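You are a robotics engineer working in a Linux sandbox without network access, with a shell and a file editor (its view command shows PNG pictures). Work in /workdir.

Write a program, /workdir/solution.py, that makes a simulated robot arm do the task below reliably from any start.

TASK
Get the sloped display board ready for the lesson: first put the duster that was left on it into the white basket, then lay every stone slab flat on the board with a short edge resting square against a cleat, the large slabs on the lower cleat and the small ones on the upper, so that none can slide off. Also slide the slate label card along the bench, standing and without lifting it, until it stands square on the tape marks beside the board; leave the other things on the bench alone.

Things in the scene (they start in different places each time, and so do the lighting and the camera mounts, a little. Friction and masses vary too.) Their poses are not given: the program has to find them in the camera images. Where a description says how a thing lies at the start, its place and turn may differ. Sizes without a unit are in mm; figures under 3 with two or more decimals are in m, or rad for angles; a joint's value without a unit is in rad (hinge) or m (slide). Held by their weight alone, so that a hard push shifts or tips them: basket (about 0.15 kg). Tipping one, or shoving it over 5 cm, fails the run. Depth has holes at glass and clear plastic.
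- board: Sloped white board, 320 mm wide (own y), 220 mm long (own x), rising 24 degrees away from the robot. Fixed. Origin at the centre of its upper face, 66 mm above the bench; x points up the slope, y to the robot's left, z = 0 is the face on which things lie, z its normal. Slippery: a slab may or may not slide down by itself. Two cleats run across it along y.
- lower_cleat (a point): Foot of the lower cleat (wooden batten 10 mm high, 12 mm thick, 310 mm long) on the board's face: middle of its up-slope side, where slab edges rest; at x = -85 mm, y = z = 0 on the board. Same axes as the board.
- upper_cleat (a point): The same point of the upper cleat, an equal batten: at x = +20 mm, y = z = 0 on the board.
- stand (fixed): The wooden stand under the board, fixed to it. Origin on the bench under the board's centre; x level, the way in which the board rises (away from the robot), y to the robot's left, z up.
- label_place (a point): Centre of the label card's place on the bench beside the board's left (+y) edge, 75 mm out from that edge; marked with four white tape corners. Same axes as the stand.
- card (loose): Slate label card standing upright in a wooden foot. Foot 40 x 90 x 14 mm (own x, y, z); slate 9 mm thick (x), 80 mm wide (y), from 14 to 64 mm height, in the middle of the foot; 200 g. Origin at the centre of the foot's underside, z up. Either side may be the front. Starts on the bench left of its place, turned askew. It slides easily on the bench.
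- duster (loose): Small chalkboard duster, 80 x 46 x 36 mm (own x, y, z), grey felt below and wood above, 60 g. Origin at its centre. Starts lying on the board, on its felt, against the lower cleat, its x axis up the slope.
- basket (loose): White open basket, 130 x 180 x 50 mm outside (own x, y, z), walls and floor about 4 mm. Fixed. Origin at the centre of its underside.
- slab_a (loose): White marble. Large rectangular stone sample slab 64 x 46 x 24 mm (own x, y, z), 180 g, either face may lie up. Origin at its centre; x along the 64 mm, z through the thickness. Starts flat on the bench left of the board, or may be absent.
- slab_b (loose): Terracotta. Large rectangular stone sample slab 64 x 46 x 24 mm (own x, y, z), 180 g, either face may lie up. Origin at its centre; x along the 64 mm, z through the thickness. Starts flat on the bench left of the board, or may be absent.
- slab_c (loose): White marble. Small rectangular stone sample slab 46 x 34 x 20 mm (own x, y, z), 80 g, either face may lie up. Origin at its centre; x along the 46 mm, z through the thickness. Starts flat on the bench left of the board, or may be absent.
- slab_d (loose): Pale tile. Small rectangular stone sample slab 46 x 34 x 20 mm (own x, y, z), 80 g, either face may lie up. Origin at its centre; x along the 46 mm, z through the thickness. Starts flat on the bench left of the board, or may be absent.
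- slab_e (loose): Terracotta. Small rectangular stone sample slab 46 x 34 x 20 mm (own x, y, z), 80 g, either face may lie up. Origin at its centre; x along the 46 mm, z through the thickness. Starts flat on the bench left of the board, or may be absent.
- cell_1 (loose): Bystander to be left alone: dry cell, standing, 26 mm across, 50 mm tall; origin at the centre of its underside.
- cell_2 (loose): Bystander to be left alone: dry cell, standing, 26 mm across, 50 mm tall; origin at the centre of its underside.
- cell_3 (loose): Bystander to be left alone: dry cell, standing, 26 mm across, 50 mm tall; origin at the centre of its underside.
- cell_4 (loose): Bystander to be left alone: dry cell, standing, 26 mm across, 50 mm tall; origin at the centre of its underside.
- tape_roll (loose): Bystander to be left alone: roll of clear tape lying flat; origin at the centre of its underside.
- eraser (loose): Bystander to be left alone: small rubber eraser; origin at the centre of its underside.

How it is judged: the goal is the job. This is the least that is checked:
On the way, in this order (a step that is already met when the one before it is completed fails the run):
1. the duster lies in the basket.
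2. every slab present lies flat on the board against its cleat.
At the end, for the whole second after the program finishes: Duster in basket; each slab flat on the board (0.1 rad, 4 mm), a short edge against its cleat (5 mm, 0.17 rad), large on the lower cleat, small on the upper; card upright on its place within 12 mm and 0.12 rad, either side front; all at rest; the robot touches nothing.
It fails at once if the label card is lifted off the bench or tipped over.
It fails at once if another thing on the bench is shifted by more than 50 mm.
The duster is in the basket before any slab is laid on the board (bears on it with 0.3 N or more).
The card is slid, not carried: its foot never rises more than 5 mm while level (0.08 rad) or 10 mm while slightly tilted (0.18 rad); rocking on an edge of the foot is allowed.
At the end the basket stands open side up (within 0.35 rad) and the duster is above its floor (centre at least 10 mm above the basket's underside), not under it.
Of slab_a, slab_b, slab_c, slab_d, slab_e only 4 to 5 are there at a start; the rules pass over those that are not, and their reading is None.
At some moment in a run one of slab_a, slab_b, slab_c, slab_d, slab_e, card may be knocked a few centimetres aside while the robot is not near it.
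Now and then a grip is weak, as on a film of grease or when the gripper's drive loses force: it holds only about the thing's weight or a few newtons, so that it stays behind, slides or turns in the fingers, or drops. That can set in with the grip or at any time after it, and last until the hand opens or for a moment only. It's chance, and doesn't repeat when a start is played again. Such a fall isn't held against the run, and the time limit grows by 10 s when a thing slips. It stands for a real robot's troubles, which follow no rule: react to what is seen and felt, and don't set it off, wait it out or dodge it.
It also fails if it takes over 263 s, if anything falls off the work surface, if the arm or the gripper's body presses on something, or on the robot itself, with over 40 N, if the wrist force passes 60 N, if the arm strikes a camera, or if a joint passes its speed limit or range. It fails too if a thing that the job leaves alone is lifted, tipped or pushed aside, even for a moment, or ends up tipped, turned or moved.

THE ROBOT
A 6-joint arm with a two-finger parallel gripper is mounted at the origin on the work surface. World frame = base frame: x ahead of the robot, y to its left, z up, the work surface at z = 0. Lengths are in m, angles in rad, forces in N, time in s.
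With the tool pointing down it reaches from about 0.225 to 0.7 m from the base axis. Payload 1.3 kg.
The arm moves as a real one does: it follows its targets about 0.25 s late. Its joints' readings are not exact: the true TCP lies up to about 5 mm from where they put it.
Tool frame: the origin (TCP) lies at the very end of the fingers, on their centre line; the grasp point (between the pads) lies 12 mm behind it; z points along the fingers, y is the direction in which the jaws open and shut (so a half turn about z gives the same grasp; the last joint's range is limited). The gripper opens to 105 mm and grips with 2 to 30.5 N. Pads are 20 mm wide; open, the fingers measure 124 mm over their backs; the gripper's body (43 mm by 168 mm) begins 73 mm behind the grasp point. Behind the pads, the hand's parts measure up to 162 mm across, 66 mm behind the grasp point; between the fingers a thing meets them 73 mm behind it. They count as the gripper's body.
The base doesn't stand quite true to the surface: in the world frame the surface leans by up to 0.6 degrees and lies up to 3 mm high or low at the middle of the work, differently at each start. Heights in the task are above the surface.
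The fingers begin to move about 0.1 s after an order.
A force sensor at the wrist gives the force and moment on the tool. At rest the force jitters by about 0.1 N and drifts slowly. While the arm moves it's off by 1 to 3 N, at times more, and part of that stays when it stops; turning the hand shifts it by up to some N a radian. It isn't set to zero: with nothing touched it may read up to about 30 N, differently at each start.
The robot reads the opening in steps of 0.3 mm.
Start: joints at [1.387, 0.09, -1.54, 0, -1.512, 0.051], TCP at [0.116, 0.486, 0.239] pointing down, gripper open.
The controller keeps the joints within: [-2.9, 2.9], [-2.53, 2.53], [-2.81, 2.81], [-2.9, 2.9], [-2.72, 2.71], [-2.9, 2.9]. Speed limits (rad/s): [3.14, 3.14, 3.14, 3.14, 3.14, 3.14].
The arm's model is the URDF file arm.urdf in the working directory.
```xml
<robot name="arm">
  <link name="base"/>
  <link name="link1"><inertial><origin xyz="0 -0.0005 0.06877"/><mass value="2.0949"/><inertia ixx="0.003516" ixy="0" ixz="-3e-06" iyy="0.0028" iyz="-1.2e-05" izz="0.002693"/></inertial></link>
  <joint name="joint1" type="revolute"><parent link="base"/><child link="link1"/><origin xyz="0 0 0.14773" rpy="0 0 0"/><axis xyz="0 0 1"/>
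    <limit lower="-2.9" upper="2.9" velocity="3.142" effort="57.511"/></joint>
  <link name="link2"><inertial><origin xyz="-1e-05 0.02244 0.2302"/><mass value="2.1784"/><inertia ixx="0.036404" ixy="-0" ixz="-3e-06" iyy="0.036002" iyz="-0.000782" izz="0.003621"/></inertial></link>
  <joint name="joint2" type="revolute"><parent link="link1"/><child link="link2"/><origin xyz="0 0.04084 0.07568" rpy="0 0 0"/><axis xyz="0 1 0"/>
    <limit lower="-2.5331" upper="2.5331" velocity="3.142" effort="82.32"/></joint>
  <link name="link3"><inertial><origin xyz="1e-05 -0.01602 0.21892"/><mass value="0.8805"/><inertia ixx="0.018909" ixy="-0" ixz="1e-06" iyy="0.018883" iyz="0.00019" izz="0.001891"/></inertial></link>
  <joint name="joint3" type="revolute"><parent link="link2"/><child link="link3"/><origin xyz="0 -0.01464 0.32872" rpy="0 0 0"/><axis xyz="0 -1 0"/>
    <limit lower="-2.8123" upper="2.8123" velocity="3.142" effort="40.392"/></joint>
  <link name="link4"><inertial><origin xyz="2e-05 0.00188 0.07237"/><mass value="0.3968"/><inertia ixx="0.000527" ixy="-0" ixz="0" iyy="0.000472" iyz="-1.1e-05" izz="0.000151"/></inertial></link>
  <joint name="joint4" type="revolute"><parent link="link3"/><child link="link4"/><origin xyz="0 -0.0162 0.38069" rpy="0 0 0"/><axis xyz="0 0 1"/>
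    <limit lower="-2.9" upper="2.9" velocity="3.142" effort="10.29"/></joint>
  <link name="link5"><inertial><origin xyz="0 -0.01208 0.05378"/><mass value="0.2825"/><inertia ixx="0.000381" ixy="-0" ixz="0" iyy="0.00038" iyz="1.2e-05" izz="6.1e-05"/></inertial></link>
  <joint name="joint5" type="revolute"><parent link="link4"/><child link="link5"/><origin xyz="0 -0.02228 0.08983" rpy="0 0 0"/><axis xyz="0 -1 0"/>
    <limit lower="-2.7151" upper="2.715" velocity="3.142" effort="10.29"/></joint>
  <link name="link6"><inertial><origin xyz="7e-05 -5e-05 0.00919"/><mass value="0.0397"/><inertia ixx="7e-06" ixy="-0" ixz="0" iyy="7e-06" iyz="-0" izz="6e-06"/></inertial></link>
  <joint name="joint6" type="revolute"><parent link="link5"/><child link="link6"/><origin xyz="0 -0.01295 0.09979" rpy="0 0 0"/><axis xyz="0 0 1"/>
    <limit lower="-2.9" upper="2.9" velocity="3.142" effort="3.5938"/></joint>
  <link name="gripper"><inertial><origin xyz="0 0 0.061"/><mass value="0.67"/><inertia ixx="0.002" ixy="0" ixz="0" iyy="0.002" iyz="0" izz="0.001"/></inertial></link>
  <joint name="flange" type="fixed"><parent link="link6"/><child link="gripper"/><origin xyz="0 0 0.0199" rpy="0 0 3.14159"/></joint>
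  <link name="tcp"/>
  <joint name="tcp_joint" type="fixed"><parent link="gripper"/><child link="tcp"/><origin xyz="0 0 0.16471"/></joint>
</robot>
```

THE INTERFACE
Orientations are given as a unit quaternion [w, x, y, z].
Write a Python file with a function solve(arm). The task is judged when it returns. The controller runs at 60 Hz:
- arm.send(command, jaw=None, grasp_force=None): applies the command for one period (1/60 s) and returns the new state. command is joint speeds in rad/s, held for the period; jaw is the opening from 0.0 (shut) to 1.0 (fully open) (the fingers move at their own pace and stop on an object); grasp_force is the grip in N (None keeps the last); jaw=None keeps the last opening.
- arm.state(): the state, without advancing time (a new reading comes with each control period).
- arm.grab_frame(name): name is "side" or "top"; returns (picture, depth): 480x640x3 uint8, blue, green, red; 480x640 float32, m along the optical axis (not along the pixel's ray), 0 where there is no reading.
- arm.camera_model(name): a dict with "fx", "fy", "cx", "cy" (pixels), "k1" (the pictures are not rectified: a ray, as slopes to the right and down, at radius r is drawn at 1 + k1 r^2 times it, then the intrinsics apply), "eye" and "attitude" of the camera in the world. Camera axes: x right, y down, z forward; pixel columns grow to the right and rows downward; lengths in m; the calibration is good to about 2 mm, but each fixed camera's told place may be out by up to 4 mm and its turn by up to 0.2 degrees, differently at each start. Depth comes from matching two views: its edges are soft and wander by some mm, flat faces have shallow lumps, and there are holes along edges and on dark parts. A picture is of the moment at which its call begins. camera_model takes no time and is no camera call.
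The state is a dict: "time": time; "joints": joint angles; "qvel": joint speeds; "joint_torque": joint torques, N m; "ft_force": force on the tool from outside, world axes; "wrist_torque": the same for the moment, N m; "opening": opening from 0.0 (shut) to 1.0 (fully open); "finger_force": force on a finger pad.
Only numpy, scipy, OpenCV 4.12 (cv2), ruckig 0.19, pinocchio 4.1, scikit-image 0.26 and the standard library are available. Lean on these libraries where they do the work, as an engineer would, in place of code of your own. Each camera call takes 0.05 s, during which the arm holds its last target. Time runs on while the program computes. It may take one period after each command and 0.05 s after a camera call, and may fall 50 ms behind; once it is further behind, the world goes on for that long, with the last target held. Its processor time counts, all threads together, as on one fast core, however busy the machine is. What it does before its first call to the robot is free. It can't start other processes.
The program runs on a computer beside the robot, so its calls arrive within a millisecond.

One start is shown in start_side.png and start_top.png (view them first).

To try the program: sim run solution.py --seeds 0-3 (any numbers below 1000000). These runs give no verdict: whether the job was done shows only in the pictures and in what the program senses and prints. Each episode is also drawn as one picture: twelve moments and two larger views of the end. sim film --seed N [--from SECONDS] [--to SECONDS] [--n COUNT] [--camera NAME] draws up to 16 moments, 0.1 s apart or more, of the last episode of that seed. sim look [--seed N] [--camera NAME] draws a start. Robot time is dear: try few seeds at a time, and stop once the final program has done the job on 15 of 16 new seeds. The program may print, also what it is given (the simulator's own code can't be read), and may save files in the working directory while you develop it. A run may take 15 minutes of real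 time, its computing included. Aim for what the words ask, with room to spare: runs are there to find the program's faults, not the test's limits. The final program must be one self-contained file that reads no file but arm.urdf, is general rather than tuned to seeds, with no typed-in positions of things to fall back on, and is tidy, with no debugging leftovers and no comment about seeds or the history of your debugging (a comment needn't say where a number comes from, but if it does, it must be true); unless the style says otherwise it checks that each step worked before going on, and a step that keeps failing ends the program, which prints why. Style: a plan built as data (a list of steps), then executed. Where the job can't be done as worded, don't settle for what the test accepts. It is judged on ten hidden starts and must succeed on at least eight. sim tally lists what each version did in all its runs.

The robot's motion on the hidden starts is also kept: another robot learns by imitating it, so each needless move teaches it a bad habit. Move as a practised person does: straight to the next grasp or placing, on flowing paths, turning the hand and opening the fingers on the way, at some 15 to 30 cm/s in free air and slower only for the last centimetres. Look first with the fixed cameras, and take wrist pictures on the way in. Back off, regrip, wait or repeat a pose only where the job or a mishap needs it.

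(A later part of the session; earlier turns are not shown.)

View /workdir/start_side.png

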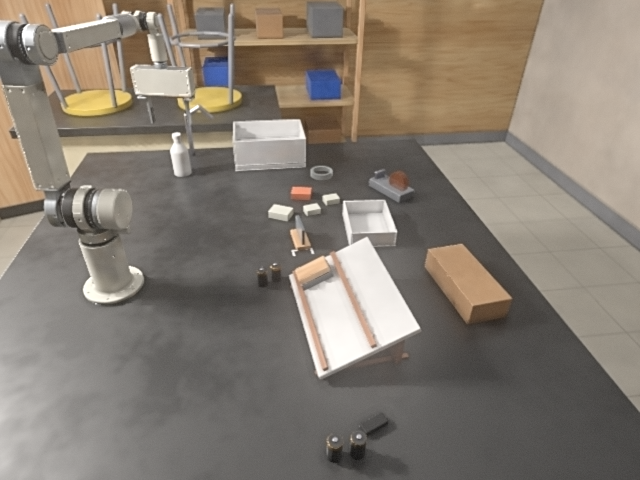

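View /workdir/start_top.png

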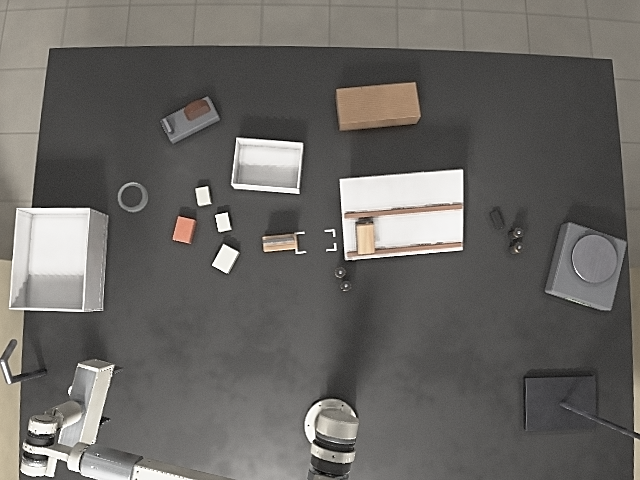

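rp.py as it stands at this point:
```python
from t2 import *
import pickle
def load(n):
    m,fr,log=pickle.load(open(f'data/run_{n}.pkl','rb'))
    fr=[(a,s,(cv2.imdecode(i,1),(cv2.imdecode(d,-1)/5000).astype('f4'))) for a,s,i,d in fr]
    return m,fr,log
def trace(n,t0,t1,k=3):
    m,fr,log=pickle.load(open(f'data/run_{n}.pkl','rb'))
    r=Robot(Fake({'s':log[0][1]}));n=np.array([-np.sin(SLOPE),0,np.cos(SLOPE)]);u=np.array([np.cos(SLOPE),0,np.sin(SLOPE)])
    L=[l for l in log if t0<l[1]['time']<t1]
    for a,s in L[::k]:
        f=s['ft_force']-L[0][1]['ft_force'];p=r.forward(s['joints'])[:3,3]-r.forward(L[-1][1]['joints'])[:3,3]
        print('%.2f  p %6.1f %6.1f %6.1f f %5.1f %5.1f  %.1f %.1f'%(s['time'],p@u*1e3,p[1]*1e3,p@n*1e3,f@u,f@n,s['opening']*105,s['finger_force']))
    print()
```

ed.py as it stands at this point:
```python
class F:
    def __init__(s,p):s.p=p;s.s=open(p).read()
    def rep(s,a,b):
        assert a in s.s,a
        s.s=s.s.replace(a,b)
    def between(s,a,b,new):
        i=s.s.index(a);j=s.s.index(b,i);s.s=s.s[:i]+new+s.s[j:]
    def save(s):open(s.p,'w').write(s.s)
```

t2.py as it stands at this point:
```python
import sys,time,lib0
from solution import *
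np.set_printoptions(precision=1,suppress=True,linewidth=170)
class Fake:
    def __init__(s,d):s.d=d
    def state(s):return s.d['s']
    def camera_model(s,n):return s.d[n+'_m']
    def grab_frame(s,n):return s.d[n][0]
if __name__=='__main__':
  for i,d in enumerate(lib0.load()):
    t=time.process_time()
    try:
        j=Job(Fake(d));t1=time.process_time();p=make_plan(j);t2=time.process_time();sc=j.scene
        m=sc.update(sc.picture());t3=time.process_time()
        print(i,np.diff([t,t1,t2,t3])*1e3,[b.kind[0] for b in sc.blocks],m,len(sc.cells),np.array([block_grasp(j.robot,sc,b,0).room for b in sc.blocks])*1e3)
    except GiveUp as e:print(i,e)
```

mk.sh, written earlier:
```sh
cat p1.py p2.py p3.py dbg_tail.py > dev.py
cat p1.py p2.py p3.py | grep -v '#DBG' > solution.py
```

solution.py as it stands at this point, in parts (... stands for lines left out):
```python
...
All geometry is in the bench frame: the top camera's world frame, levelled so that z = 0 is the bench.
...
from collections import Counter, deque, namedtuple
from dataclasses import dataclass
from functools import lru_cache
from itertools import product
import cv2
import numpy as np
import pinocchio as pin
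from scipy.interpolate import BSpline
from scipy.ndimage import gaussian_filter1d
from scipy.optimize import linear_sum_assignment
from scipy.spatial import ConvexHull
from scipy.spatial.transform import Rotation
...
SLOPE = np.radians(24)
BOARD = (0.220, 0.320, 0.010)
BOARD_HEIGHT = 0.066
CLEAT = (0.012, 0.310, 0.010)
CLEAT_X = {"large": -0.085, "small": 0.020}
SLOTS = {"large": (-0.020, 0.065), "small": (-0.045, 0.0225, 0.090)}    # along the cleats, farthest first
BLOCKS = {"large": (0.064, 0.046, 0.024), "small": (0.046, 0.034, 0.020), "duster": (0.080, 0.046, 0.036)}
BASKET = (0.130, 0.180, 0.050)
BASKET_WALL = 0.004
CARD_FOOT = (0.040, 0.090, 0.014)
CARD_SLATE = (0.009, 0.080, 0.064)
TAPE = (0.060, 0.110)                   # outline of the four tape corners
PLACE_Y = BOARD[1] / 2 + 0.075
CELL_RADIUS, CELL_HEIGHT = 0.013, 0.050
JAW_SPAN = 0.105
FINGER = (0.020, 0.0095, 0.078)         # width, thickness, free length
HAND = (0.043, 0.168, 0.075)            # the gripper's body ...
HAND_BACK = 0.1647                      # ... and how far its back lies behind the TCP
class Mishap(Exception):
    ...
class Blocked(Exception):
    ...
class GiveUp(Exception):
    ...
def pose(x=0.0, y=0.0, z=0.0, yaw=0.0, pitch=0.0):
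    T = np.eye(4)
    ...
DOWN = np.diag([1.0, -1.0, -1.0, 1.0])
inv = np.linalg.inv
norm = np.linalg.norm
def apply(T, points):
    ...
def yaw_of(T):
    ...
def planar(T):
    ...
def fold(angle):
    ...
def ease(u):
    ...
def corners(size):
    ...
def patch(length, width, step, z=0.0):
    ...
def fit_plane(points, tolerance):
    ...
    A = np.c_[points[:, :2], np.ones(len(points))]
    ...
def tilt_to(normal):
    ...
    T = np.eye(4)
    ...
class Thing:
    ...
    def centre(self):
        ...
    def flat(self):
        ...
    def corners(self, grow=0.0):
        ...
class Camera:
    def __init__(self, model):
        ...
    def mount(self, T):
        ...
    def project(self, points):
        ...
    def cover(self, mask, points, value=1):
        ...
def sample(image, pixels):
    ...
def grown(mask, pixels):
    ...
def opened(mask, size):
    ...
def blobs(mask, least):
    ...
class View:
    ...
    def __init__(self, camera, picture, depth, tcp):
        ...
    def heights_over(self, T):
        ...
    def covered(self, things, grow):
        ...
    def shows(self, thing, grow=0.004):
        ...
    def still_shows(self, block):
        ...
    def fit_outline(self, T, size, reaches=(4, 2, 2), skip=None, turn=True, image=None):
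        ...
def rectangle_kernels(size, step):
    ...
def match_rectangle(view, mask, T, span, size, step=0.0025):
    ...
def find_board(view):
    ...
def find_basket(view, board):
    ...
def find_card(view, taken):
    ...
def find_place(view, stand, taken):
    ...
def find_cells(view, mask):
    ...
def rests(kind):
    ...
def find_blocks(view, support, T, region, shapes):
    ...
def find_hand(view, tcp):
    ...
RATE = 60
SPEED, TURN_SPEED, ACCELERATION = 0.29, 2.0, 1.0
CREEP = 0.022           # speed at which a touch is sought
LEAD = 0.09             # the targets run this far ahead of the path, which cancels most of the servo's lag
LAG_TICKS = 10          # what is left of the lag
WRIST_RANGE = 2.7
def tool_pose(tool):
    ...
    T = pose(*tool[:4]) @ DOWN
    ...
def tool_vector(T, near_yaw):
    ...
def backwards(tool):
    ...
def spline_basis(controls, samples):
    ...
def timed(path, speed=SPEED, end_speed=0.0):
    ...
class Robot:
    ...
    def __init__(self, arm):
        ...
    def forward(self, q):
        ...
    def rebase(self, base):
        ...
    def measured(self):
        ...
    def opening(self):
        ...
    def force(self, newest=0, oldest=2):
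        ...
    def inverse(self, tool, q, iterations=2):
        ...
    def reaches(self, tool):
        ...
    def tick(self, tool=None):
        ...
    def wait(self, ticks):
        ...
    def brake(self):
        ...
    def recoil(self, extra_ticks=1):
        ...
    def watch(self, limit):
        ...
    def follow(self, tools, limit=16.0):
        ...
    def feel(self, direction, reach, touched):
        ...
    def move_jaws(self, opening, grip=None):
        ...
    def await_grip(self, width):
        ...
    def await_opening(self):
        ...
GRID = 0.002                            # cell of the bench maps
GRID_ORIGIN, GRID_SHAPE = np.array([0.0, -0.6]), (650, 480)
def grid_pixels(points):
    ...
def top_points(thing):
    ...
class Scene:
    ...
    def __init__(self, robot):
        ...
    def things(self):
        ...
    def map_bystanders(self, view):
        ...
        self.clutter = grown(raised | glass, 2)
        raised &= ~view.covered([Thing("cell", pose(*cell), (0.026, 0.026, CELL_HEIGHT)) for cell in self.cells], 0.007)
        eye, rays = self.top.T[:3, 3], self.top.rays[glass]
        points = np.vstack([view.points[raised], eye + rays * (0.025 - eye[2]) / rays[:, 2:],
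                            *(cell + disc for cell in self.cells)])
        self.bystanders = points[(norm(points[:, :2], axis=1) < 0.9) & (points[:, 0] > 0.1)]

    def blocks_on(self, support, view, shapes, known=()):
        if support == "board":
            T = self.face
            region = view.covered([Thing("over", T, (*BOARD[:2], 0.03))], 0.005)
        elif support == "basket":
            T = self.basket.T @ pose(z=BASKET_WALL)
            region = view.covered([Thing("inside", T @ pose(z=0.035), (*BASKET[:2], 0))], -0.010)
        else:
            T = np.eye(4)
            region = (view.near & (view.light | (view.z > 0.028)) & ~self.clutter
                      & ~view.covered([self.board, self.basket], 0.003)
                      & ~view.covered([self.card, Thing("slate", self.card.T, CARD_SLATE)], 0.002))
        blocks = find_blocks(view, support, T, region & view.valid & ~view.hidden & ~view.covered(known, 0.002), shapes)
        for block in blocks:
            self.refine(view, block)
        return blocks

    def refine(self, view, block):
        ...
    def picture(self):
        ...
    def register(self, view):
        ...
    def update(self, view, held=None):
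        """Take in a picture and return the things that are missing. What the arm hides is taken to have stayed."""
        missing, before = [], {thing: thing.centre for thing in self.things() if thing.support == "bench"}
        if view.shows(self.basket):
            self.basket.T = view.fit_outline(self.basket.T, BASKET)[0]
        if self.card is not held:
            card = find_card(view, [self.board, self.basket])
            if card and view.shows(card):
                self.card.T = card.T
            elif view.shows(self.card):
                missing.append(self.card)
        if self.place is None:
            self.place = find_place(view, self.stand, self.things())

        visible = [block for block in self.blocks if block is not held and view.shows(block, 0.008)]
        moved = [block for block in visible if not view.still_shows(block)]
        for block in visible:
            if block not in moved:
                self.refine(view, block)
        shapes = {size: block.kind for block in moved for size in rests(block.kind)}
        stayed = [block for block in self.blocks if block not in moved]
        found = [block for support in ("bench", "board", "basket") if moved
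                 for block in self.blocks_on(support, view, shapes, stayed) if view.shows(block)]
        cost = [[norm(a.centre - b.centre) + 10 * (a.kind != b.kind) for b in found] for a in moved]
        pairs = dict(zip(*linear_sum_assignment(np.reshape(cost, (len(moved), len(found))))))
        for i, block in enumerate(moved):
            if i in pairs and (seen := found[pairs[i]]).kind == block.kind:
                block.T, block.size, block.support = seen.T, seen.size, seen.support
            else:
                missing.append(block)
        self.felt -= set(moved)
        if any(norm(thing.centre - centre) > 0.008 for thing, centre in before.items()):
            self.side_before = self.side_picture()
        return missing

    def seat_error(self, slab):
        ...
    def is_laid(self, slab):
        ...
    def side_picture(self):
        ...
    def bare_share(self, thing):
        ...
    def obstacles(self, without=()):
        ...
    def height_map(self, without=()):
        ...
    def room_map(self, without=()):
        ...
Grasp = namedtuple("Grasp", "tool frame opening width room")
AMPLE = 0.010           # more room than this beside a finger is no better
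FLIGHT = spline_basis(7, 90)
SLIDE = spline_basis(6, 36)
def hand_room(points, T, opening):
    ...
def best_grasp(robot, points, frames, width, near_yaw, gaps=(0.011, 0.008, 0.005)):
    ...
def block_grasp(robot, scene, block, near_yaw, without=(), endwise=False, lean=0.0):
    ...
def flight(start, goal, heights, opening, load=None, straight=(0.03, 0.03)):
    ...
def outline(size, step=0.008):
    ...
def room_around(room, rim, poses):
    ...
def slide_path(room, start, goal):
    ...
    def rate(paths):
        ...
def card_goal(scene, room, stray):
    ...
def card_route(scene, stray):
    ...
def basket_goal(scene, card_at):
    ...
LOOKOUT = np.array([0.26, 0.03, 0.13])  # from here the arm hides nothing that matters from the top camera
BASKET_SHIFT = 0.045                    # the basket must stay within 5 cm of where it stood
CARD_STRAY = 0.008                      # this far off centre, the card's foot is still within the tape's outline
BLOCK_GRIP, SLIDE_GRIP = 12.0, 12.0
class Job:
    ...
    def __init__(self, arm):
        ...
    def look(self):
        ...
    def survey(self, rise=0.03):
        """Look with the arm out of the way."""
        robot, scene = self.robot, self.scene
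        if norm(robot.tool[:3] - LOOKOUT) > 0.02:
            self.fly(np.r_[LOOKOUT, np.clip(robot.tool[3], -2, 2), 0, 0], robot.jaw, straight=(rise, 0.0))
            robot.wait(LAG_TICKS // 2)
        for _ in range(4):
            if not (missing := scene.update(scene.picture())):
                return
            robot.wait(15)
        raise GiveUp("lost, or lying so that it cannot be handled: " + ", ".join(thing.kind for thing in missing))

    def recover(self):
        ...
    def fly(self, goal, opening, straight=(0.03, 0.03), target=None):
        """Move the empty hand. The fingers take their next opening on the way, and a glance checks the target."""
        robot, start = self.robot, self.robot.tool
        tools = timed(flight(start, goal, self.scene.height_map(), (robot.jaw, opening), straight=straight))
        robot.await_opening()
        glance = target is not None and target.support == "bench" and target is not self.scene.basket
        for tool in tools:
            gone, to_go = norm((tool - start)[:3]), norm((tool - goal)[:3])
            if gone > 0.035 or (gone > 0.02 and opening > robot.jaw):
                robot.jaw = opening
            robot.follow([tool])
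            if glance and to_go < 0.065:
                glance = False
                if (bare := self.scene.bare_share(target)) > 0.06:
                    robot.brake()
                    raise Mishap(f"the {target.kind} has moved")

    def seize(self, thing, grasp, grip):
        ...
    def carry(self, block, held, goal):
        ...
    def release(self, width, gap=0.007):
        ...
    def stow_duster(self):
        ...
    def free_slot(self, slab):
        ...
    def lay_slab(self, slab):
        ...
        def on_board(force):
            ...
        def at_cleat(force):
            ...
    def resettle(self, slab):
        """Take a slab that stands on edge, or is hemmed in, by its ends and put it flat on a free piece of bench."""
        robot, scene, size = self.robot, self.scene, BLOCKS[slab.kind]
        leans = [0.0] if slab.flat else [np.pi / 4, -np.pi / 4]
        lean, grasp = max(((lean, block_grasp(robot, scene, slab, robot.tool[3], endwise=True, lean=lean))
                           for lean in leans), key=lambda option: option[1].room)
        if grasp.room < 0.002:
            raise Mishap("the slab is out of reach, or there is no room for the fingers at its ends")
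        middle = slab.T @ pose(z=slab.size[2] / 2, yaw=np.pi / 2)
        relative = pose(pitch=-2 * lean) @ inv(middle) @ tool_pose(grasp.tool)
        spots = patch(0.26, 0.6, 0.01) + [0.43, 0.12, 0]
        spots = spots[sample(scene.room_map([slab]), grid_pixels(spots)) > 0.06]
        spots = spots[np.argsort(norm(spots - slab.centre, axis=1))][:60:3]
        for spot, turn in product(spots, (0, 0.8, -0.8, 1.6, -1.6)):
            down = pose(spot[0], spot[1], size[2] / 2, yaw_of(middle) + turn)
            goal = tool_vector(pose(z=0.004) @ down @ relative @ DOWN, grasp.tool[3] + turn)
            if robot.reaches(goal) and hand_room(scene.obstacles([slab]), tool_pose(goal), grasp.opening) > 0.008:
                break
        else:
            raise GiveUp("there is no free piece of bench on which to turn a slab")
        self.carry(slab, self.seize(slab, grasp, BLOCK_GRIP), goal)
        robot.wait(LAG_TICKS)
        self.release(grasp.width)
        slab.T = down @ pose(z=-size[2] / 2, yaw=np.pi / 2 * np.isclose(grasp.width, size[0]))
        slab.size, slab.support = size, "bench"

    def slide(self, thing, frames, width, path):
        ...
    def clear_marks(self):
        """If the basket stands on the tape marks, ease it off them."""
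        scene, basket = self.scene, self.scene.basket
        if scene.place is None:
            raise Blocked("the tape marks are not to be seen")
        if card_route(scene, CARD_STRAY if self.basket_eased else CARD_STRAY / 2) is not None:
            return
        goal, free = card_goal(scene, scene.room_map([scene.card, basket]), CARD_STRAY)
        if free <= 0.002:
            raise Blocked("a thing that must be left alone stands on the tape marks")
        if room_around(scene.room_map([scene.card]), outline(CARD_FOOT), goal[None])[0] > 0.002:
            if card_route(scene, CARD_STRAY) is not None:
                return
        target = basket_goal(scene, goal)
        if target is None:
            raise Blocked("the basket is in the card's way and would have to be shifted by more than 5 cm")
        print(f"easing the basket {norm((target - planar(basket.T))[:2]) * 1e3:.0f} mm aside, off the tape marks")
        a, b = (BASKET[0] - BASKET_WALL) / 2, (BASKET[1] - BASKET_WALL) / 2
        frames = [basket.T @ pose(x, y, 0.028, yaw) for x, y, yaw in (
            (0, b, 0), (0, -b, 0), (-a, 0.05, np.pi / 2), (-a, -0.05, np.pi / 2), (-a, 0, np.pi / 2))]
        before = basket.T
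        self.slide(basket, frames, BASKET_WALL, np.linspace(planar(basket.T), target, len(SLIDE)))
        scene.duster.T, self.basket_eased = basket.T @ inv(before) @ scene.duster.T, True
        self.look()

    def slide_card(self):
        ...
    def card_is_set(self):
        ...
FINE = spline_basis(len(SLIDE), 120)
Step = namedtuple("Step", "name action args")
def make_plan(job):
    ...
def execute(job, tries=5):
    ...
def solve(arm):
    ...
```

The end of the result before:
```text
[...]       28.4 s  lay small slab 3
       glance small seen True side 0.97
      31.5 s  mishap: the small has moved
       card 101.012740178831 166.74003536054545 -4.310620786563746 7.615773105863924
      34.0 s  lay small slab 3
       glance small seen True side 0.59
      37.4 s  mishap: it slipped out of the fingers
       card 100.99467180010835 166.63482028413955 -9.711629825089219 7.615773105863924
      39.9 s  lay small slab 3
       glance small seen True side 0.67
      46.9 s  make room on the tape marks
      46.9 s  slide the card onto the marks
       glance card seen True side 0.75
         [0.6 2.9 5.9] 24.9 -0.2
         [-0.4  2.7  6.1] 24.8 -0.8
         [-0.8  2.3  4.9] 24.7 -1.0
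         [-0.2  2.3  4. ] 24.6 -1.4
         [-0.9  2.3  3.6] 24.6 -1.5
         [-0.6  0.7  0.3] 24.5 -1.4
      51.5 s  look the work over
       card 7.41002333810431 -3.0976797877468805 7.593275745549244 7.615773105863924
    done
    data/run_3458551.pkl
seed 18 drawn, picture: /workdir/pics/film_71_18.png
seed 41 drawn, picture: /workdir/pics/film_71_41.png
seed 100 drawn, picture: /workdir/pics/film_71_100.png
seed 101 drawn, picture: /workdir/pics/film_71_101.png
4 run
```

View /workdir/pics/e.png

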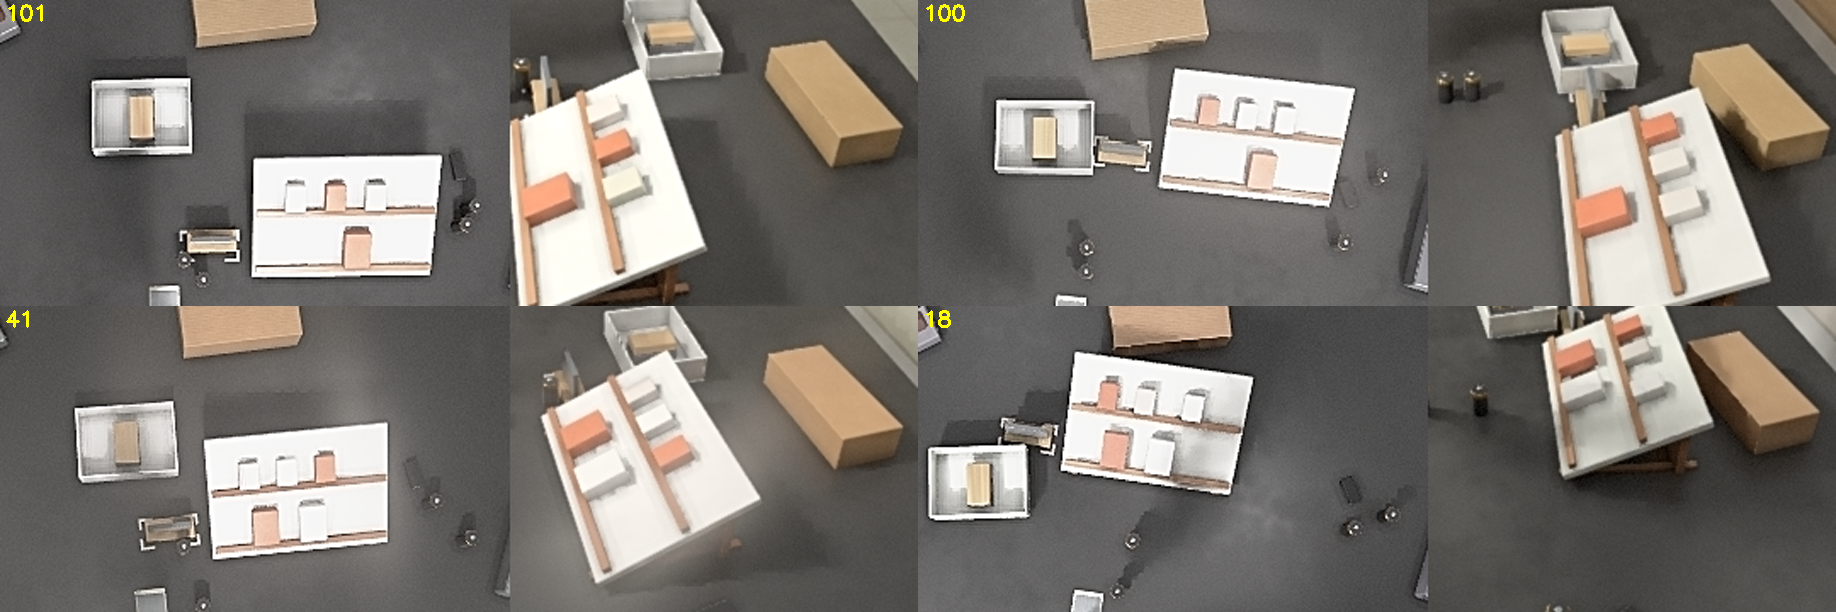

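```bash
cd /workdir; sim tally | tail -2; cat > pl.py <<'E'
from rp import *
m,fr,log=pickle.load(open(f'data/run_{sys.argv[1]}.pkl','rb'))
r=Robot(Fake({'s':log[0][1]}))
t=np.array([l[1]['time'] for l in log]);P=np.array([r.forward(l[1]['joints'])[:3,3] for l in log]);o=np.array([l[1]['opening'] for l in log]);F=np.array([l[1]['ft_force'] for l in log])
v=norm(np.diff(P,axis=0),axis=1)/np.diff(t)
im=np.full((1200,1600,3),255,'u1')
def line(x,y,c):cv2.polylines(im,[np.c_[x,y].astype('i4')],False,c,1,cv2.LINE_AA)
for k in range(2):
    b=350+k*350;X=(t-k*25)*64
    for y in(0,.1,.2,.3):line([0,1600],[b-y*1000]*2,(220,220,220))
    line(X[1:],b-v*1000,(0,0,0));line(X,b-P[:,2]*1000,(255,0,0));line(X,b-o*105,(0,160,0));line(X,b-norm(F-np.median(F,0),axis=1)*10,(0,0,255))
line(500-P[:,1]*1000,1150-P[:,2]*1500,(0,0,0));line(1300-P[:,1]*600,1250-P[:,0]*700,(0,0,0))
cv2.imwrite('pics/a.png',im)
E
python3 pl.py 3459198
```

View /workdir/pics/a.png

```text
version 8, dev.py: 4 runs, on seeds 18,41,100-101; peak wrist force 22 N, highest fall 0 mm, largest shift of a thing to be left alone 0 mm
The program as it stands hasn't run.
```

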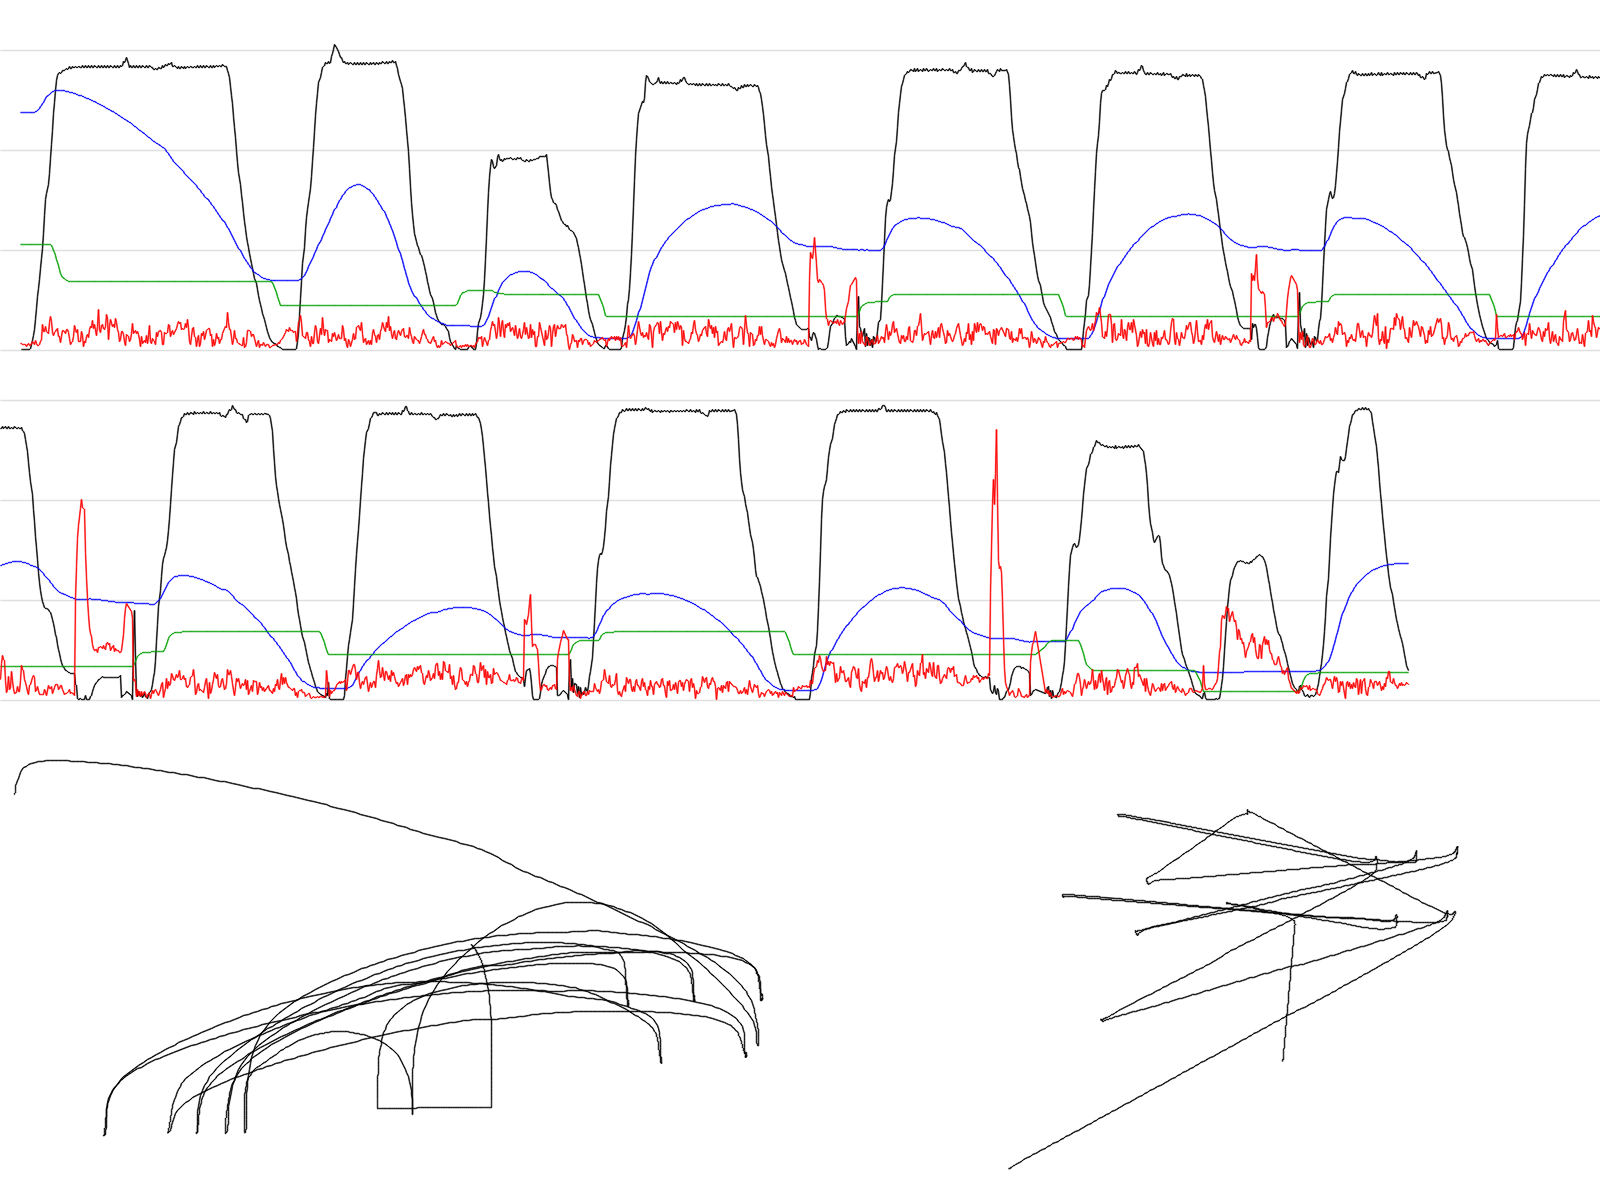

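```bash
cd /workdir; python3 - <<'E'
from ed import F
f=F('p3.py')
f.rep("        robot, start = self.robot, self.robot.tool\n","        robot, start = self.robot, self.robot.tool\n        if start[2] > LOOKOUT[2] - 0.005:       # already in free air\n            straight = 0.0, straight[1]\n")
f.rep("robot.wait(LAG_TICKS // 2)","robot.wait(LAG_TICKS)")
f.rep('''            else:
                missing.append(block)
''','''            elif block is self.duster and np.sum(self.basket_inside(view) & (view.z > 0.02)) > 150:
                block.T, block.support = self.basket.T @ pose(z=BASKET_WALL), "basket"      # leaning on a wall
            else:
                missing.append(block)
''')
f.rep('''            T = self.basket.T @ pose(z=BASKET_WALL)
            region = view.covered([Thing("inside", T @ pose(z=0.035), (*BASKET[:2], 0))], -0.010)
''','''            T, region = self.basket.T @ pose(z=BASKET_WALL), self.basket_inside(view)
''')
f.rep("    def blocks_on(",'''    def basket_inside(self, view):
        return view.valid & view.covered([Thing("inside", self.basket.T @ pose(z=0.04), (*BASKET[:2], 0))], -0.010)

    def blocks_on(''')
f.rep("the basket is in the card's way and would have to be shifted by more than 5 cm","the card's way is blocked, and no shift of the basket safely under 5 cm frees it")
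f.save()
E
sh mk.sh; export OMP_NUM_THREADS=1 OPENBLAS_NUM_THREADS=1; python3 - <<'E'
from t2 import *
import solution
ds=lib0.load()
for i in(7,14,38,43):
    j=Job(Fake(ds[i]));sc=j.scene
    for b in sc.blocks:b.support='board';b.T=sc.face
    for s in np.arange(.045,.1,.002):
        solution.BASKET_SHIFT=s
        g=basket_goal(sc,planar(sc.place))
        if g is not None:print(i,s,(g-planar(sc.basket.T))*1e3);break
E
sed -n '/^# -* the steps/,$p' solution.py; awk 'length>120' solution.py
```

```text
7 0.07300000000000002 [ 70.   19.4 200. ]
14 0.047 [ 41.1  20.6 400. ]
38 0.06500000000000002 [   0.   65. -100.]
43 0.051000000000000004 [51.  0.  0.]
# ---------------------------------------------------------------- the steps

LOOKOUT = np.array([0.26, 0.03, 0.13])  # from here the arm hides nothing that matters from the top camera
BASKET_SHIFT = 0.045                    # the basket must stay within 5 cm of where it stood
CARD_STRAY = 0.008                      # this far off centre, the card's foot is still within the tape's outline
BLOCK_GRIP, SLIDE_GRIP = 12.0, 12.0


class Job:
    """The actions from which a plan is made. Each checks its own outcome and raises Mishap if that is wrong."""

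    def __init__(self, arm):
        self.robot = Robot(arm)
        self.scene = Scene(self.robot)
        self.basket_eased = False
        self.blocked = None

    # -- looking

    def look(self):
        """Look from where the arm is; go to the lookout only if something has gone missing."""
        if self.scene.update(self.scene.picture()):
            self.robot.await_opening()
            self.survey()

    def survey(self, rise=0.03):
        """Look with the arm out of the way."""
        robot, scene = self.robot, self.scene
        if norm(robot.tool[:3] - LOOKOUT) > 0.02:
            self.fly(np.r_[LOOKOUT, np.clip(robot.tool[3], -2, 2), 0, 0], robot.jaw, straight=(rise, 0.0))
            robot.wait(LAG_TICKS)
        for _ in range(4):
            if not (missing := scene.update(scene.picture())):
                return
            robot.wait(15)
        raise GiveUp("lost, or lying so that it cannot be handled: " + ", ".join(thing.kind for thing in missing))

    def recover(self):
        """Let go, rise clear of whatever may have moved, and look."""
        if self.robot.jaw == 0:
            self.release(self.robot.opening)
        self.survey(rise=max(0.03, 0.12 - self.robot.tool[2]))

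    # -- moving

    def fly(self, goal, opening, straight=(0.03, 0.03), target=None):
        """Move the empty hand. The fingers take their next opening on the way, and a glance checks the target."""
        robot, start = self.robot, self.robot.tool
        if start[2] > LOOKOUT[2] - 0.005:       # already in free air
            straight = 0.0, straight[1]
        tools = timed(flight(start, goal, self.scene.height_map(), (robot.jaw, opening), straight=straight))
        robot.await_opening()
        glance = target is not None and target.support == "bench" and target is not self.scene.basket
        for tool in tools:
            gone, to_go = norm((tool - start)[:3]), norm((tool - goal)[:3])
            if gone > 0.035 or (gone > 0.02 and opening > robot.jaw):
                robot.jaw = opening
            robot.follow([tool])
            if glance and to_go < 0.065:
                glance = False
                if (bare := self.scene.bare_share(target)) > 0.06:
                    robot.brake()
                    raise Mishap(f"the {target.kind} has moved")

    def seize(self, thing, grasp, grip):
        """Grip a thing and return its pose in the hand. The moment of rest serves to register hand and camera."""
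        robot = self.robot
        if grasp.room < 0.002:
            raise Mishap("it is out of reach, or there is no room for the fingers beside it")
        self.fly(grasp.tool, grasp.opening, target=thing)
        robot.wait(3)
        robot.move_jaws(0.0, grip)
        robot.wait(6)
        self.scene.register(view := self.scene.picture())
        self.scene.update(view, held=thing)
        robot.await_grip(grasp.width)
        to_tool = inv(tool_pose(robot.tool))
        held = pose(y=-(to_tool @ grasp.frame)[1, 3]) @ to_tool @ thing.T
        self.scene.felt.discard(thing)
        return held

    def carry(self, block, held, goal):
        """Carry a block until the tool is at goal, arriving at creeping speed. Returns the force in free air."""
        robot = self.robot
        load = apply(held, np.vstack([patch(*block.size[:2], 0.01, z) for z in (0, block.size[2])]))
        path = flight(robot.tool, goal, self.scene.height_map([block]), [robot.opening], load, (0.03, 0.025))
        tools = timed(path, end_speed=CREEP)
        robot.follow(tools, limit=25.0)
        return robot.force(2, 20)

    def release(self, width, gap=0.007):
        self.robot.move_jaws(width + 2 * gap)

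    # -- the job's own steps

    def stow_duster(self):
        robot, scene, duster = self.robot, self.scene, self.scene.duster
        held = self.seize(duster, block_grasp(robot, scene, duster, yaw_of(scene.stand)), BLOCK_GRIP)
        spots = [scene.basket.T @ pose(-held[0, 3], y, BASKET_WALL + held[2, 3] + 0.004)
                 for y in (0, 0.015, -0.015, 0.03, -0.03)]
        drop = best_grasp(robot, scene.obstacles([duster]), spots, duster.size[1], yaw_of(scene.stand), gaps=(0.010,))
        if drop.room < 0.002:
            raise GiveUp("there is no room for the hand over the basket")
        free = self.carry(duster, held, drop.tool)
        robot.feel(-backwards(robot.tool), 0.004, lambda force: (force - free)[2] > 2.5)
        self.release(duster.size[1])
        duster.T, duster.support = tool_pose(robot.tool) @ held, "basket"
        self.look()

    def free_slot(self, slab):
        """The first place along the slab's cleat with room for it and for the fingers."""
        scene, size = self.scene, BLOCKS[slab.kind]
        others = [top_points(b) for b in scene.blocks if b.support == "board" and b is not slab]
        others = apply(inv(scene.face), np.vstack([*others, np.empty((0, 3))]))
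        x = CLEAT_X[slab.kind] + size[0] / 2
        row = others[abs(others[:, 0] - x - 0.008) < size[0] / 2 + 0.012, 1]
        for y in (*SLOTS[slab.kind], *np.arange(-0.12, 0.121, 0.01)):
            if abs(row - y).min(initial=1.0) > size[1] / 2 + FINGER[1] + 0.015:
                return scene.face @ pose(x, y)
        raise Mishap("there is no room left on the cleat")

    def lay_slab(self, slab):
        """Set the slab on the board a little above its cleat, then slide it down until the cleat is felt."""
        robot, scene = self.robot, self.scene
        yaw, gap, hover = yaw_of(scene.stand), 0.008, 0.005
        if scene.duster.support != "basket":
            raise Mishap("the duster is not in the basket")
        if not slab.flat or (grasp := block_grasp(robot, scene, slab, yaw)).room < 0.003:
            self.resettle(slab)
            grasp = block_grasp(robot, scene, slab, yaw)
        held = self.seize(slab, grasp, BLOCK_GRIP)
        slot = self.free_slot(slab)
        free = self.carry(slab, held, tool_vector(slot @ pose(gap - held[0, 3], 0, held[2, 3] + hover), yaw))
        uphill, normal = scene.face[:3, 0], scene.face[:3, 2]

        def on_board(force):
            return (force - free) @ normal > 3.0

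        def at_cleat(force):
            return (force - free) @ uphill > 2.5 + 0.5 * max((force - free) @ normal, 0)

        ok = robot.feel(np.r_[-normal, 0, 0, 0], hover + 0.003, on_board)
        if apply(inv(slot), robot.tool[:3])[2] - held[2, 3] > 0.0065:      # on the cleat, perhaps: try further up
            robot.follow(timed(np.linspace(robot.tool, robot.tool + np.r_[0.009 * uphill + 0.002 * normal, 0, 0, 0], 9)))
            robot.feel(np.r_[-normal, 0, 0, 0], 0.012, on_board)
            gap += 0.009
        if robot.feel(np.r_[-uphill, 0, 0, 0], gap + 0.013, at_cleat):
            scene.felt.add(slab)
        self.release(slab.size[1])
        slab.T, slab.support = slot, "board"
        self.look()

    def resettle(self, slab):
        """Take a slab that stands on edge, or is hemmed in, by its ends and put it flat on a free piece of bench."""
        robot, scene, size = self.robot, self.scene, BLOCKS[slab.kind]
        leans = [0.0] if slab.flat else [np.pi / 4, -np.pi / 4]
        lean, grasp = max(((lean, block_grasp(robot, scene, slab, robot.tool[3], endwise=True, lean=lean))
                           for lean in leans), key=lambda option: option[1].room)
        if grasp.room < 0.002:
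            raise Mishap("the slab is out of reach, or there is no room for the fingers at its ends")
        middle = slab.T @ pose(z=slab.size[2] / 2, yaw=np.pi / 2)
        relative = pose(pitch=-2 * lean) @ inv(middle) @ tool_pose(grasp.tool)
        spots = patch(0.26, 0.6, 0.01) + [0.43, 0.12, 0]
        spots = spots[sample(scene.room_map([slab]), grid_pixels(spots)) > 0.06]
        spots = spots[np.argsort(norm(spots - slab.centre, axis=1))][:60:3]
        for spot, turn in product(spots, (0, 0.8, -0.8, 1.6, -1.6)):
            down = pose(spot[0], spot[1], size[2] / 2, yaw_of(middle) + turn)
            goal = tool_vector(pose(z=0.004) @ down @ relative @ DOWN, grasp.tool[3] + turn)
            if robot.reaches(goal) and hand_room(scene.obstacles([slab]), tool_pose(goal), grasp.opening) > 0.008:
                break
        else:
            raise GiveUp("there is no free piece of bench on which to turn a slab")
        self.carry(slab, self.seize(slab, grasp, BLOCK_GRIP), goal)
        robot.wait(LAG_TICKS)
        self.release(grasp.width)
        slab.T = down @ pose(z=-size[2] / 2, yaw=np.pi / 2 * np.isclose(grasp.width, size[0]))
        slab.size, slab.support = size, "bench"

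    def slide(self, thing, frames, width, path):
        """Pinch an upright wall of the thing and slide the thing along an (x, y, yaw) path on the bench."""
        robot, scene = self.robot, self.scene
        grasp = best_grasp(robot, scene.obstacles([thing]), frames, width, robot.tool[3], gaps=(0.010, 0.007))
        if grasp.tool is not None:
            wrist = np.arctan2(path[-1, 1], path[-1, 0]) - (grasp.tool[3] + path[-1, 2] - path[0, 2])
            grasp.tool[3] += np.pi * np.sign(wrist) * (abs(wrist) > WRIST_RANGE - 0.1)
        offset = inv(self.seize(thing, grasp, SLIDE_GRIP))[:3, 3]
        turn = robot.tool[3] - path[0, 2]
        tools = np.array([np.r_[apply(pose(x, y, yaw=yaw), offset), yaw + turn, 0, 0] for x, y, yaw in path])
        tools += (robot.tool - tools[0]) * (1 - ease(np.linspace(0, 1, len(tools))))[:, None]
        free, level, sink = robot.force(0, 4), robot.tool[2], -0.0004
        for i, tool in enumerate(timed(FINE @ tools, 0.15)):
            # Bear down lightly all the way, so that the thing stays on the bench.
            sink = np.clip(sink + 5e-4 / RATE * (2.5 - (robot.force(0, 4) - free)[2]), -0.0018, 0.003)
            tool[2] = level - sink
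            thing.T = pose(tool[0], tool[1], yaw=tool[3] - turn) @ pose(*-offset[:2])
            robot.follow([tool], limit=14.0)
        robot.wait(LAG_TICKS - 3)
        self.release(width, 0.009)

    def clear_marks(self):
        """If the basket stands on the tape marks, ease it off them."""
        scene, basket = self.scene, self.scene.basket
        if scene.place is None:
            raise Blocked("the tape marks are not to be seen")
        if card_route(scene, CARD_STRAY if self.basket_eased else CARD_STRAY / 2) is not None:
            return
        goal, free = card_goal(scene, scene.room_map([scene.card, basket]), CARD_STRAY)
        if free <= 0.002:
            raise Blocked("a thing that must be left alone stands on the tape marks")
        if room_around(scene.room_map([scene.card]), outline(CARD_FOOT), goal[None])[0] > 0.002:
            if card_route(scene, CARD_STRAY) is not None:
                return
        target = basket_goal(scene, goal)
        if target is None:
            raise Blocked("the card's way is blocked, and no shift of the basket safely under 5 cm frees it")
        print(f"easing the basket {norm((target - planar(basket.T))[:2]) * 1e3:.0f} mm aside, off the tape marks")
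        a, b = (BASKET[0] - BASKET_WALL) / 2, (BASKET[1] - BASKET_WALL) / 2
        frames = [basket.T @ pose(x, y, 0.028, yaw) for x, y, yaw in (
            (0, b, 0), (0, -b, 0), (-a, 0.05, np.pi / 2), (-a, -0.05, np.pi / 2), (-a, 0, np.pi / 2))]
        before = basket.T
        self.slide(basket, frames, BASKET_WALL, np.linspace(planar(basket.T), target, len(SLIDE)))
        scene.duster.T, self.basket_eased = basket.T @ inv(before) @ scene.duster.T, True
        self.look()

    def slide_card(self):
        scene, card = self.scene, self.scene.card
        path = card_route(scene, CARD_STRAY)
        if path is None:
            raise Mishap("there is no free way for the card")
        frames = [card.T @ pose(0, y, CARD_FOOT[2] + 0.009, np.pi / 2) for y in (0, 0.012, -0.012)]
        self.slide(card, frames, CARD_SLATE[0], path)

    def card_is_set(self):
        scene = self.scene
        if scene.place is None:
            return False
        goal, _ = card_goal(scene, scene.room_map([scene.card]), CARD_STRAY)
        x, y, yaw = planar(inv(scene.place) @ scene.card.T)
        leeway = norm(goal[:2] - scene.place[:2, 3])
        return np.hypot(x, y) < min(0.006 + leeway, 0.010) and abs(fold(yaw)) < 0.07


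FINE = spline_basis(len(SLIDE), 120)
Step = namedtuple("Step", "name action args")


def make_plan(job):
    """The steps that are still to be done, given what has been seen."""
    robot, scene = job.robot, job.scene
    plan = []
    if scene.duster.support != "basket":
        plan.append(Step("put the duster into the basket", job.stow_duster, ()))
    loose = [block for block in scene.blocks if block.kind in CLEAT_X and not scene.is_laid(block)]
    gone = []
    while loose:                        # strays on the board first, then the nearest slab with room for the fingers
        rooms = {slab: block_grasp(robot, scene, slab, 0.0, gone).room for slab in loose}
        slab = max(loose, key=lambda s: (s.support == "board", min(rooms[s], 0.008), -s.T[1, 3]))
        plan.append(Step(f"lay {slab.kind} slab {scene.blocks.index(slab)}", job.lay_slab, (slab,)))
        loose.remove(slab)
        gone.append(slab)
    if not job.blocked and not job.card_is_set():
        plan.append(Step("make room on the tape marks", job.clear_marks, ()))
        plan.append(Step("slide the card onto the marks", job.slide_card, ()))
    if plan:
        plan.append(Step("look the work over", job.survey, ()))
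    return plan


def execute(job, tries=5):
    """Run plans until nothing is left to do. After a mishap, look again and plan anew."""
    started = Counter()
    while plan := make_plan(job):
        for step in plan:
            started[step.name] += 1
            if started[step.name] > tries:
                raise GiveUp(f"'{step.name}' keeps failing")
            print(f"{job.robot.state['time']:6.1f} s  {step.name}")
            try:
                step.action(*step.args)
            except Mishap as mishap:
                print(f"{job.robot.state['time']:6.1f} s  mishap: {mishap}")
                job.recover()
                break
            except Blocked as reason:
                job.blocked = reason
                job.survey()
                break
    if job.blocked:
        raise GiveUp(f"duster and slabs are in place, but the card is not: {job.blocked}")


def solve(arm):
    try:
        execute(Job(arm))
        print("done")
    except (GiveUp, Mishap) as reason:
        print(f"stopped: {reason}")
            robot.follow(timed(np.linspace(robot.tool, robot.tool + np.r_[0.009 * uphill + 0.002 * normal, 0, 0, 0], 9)))
```

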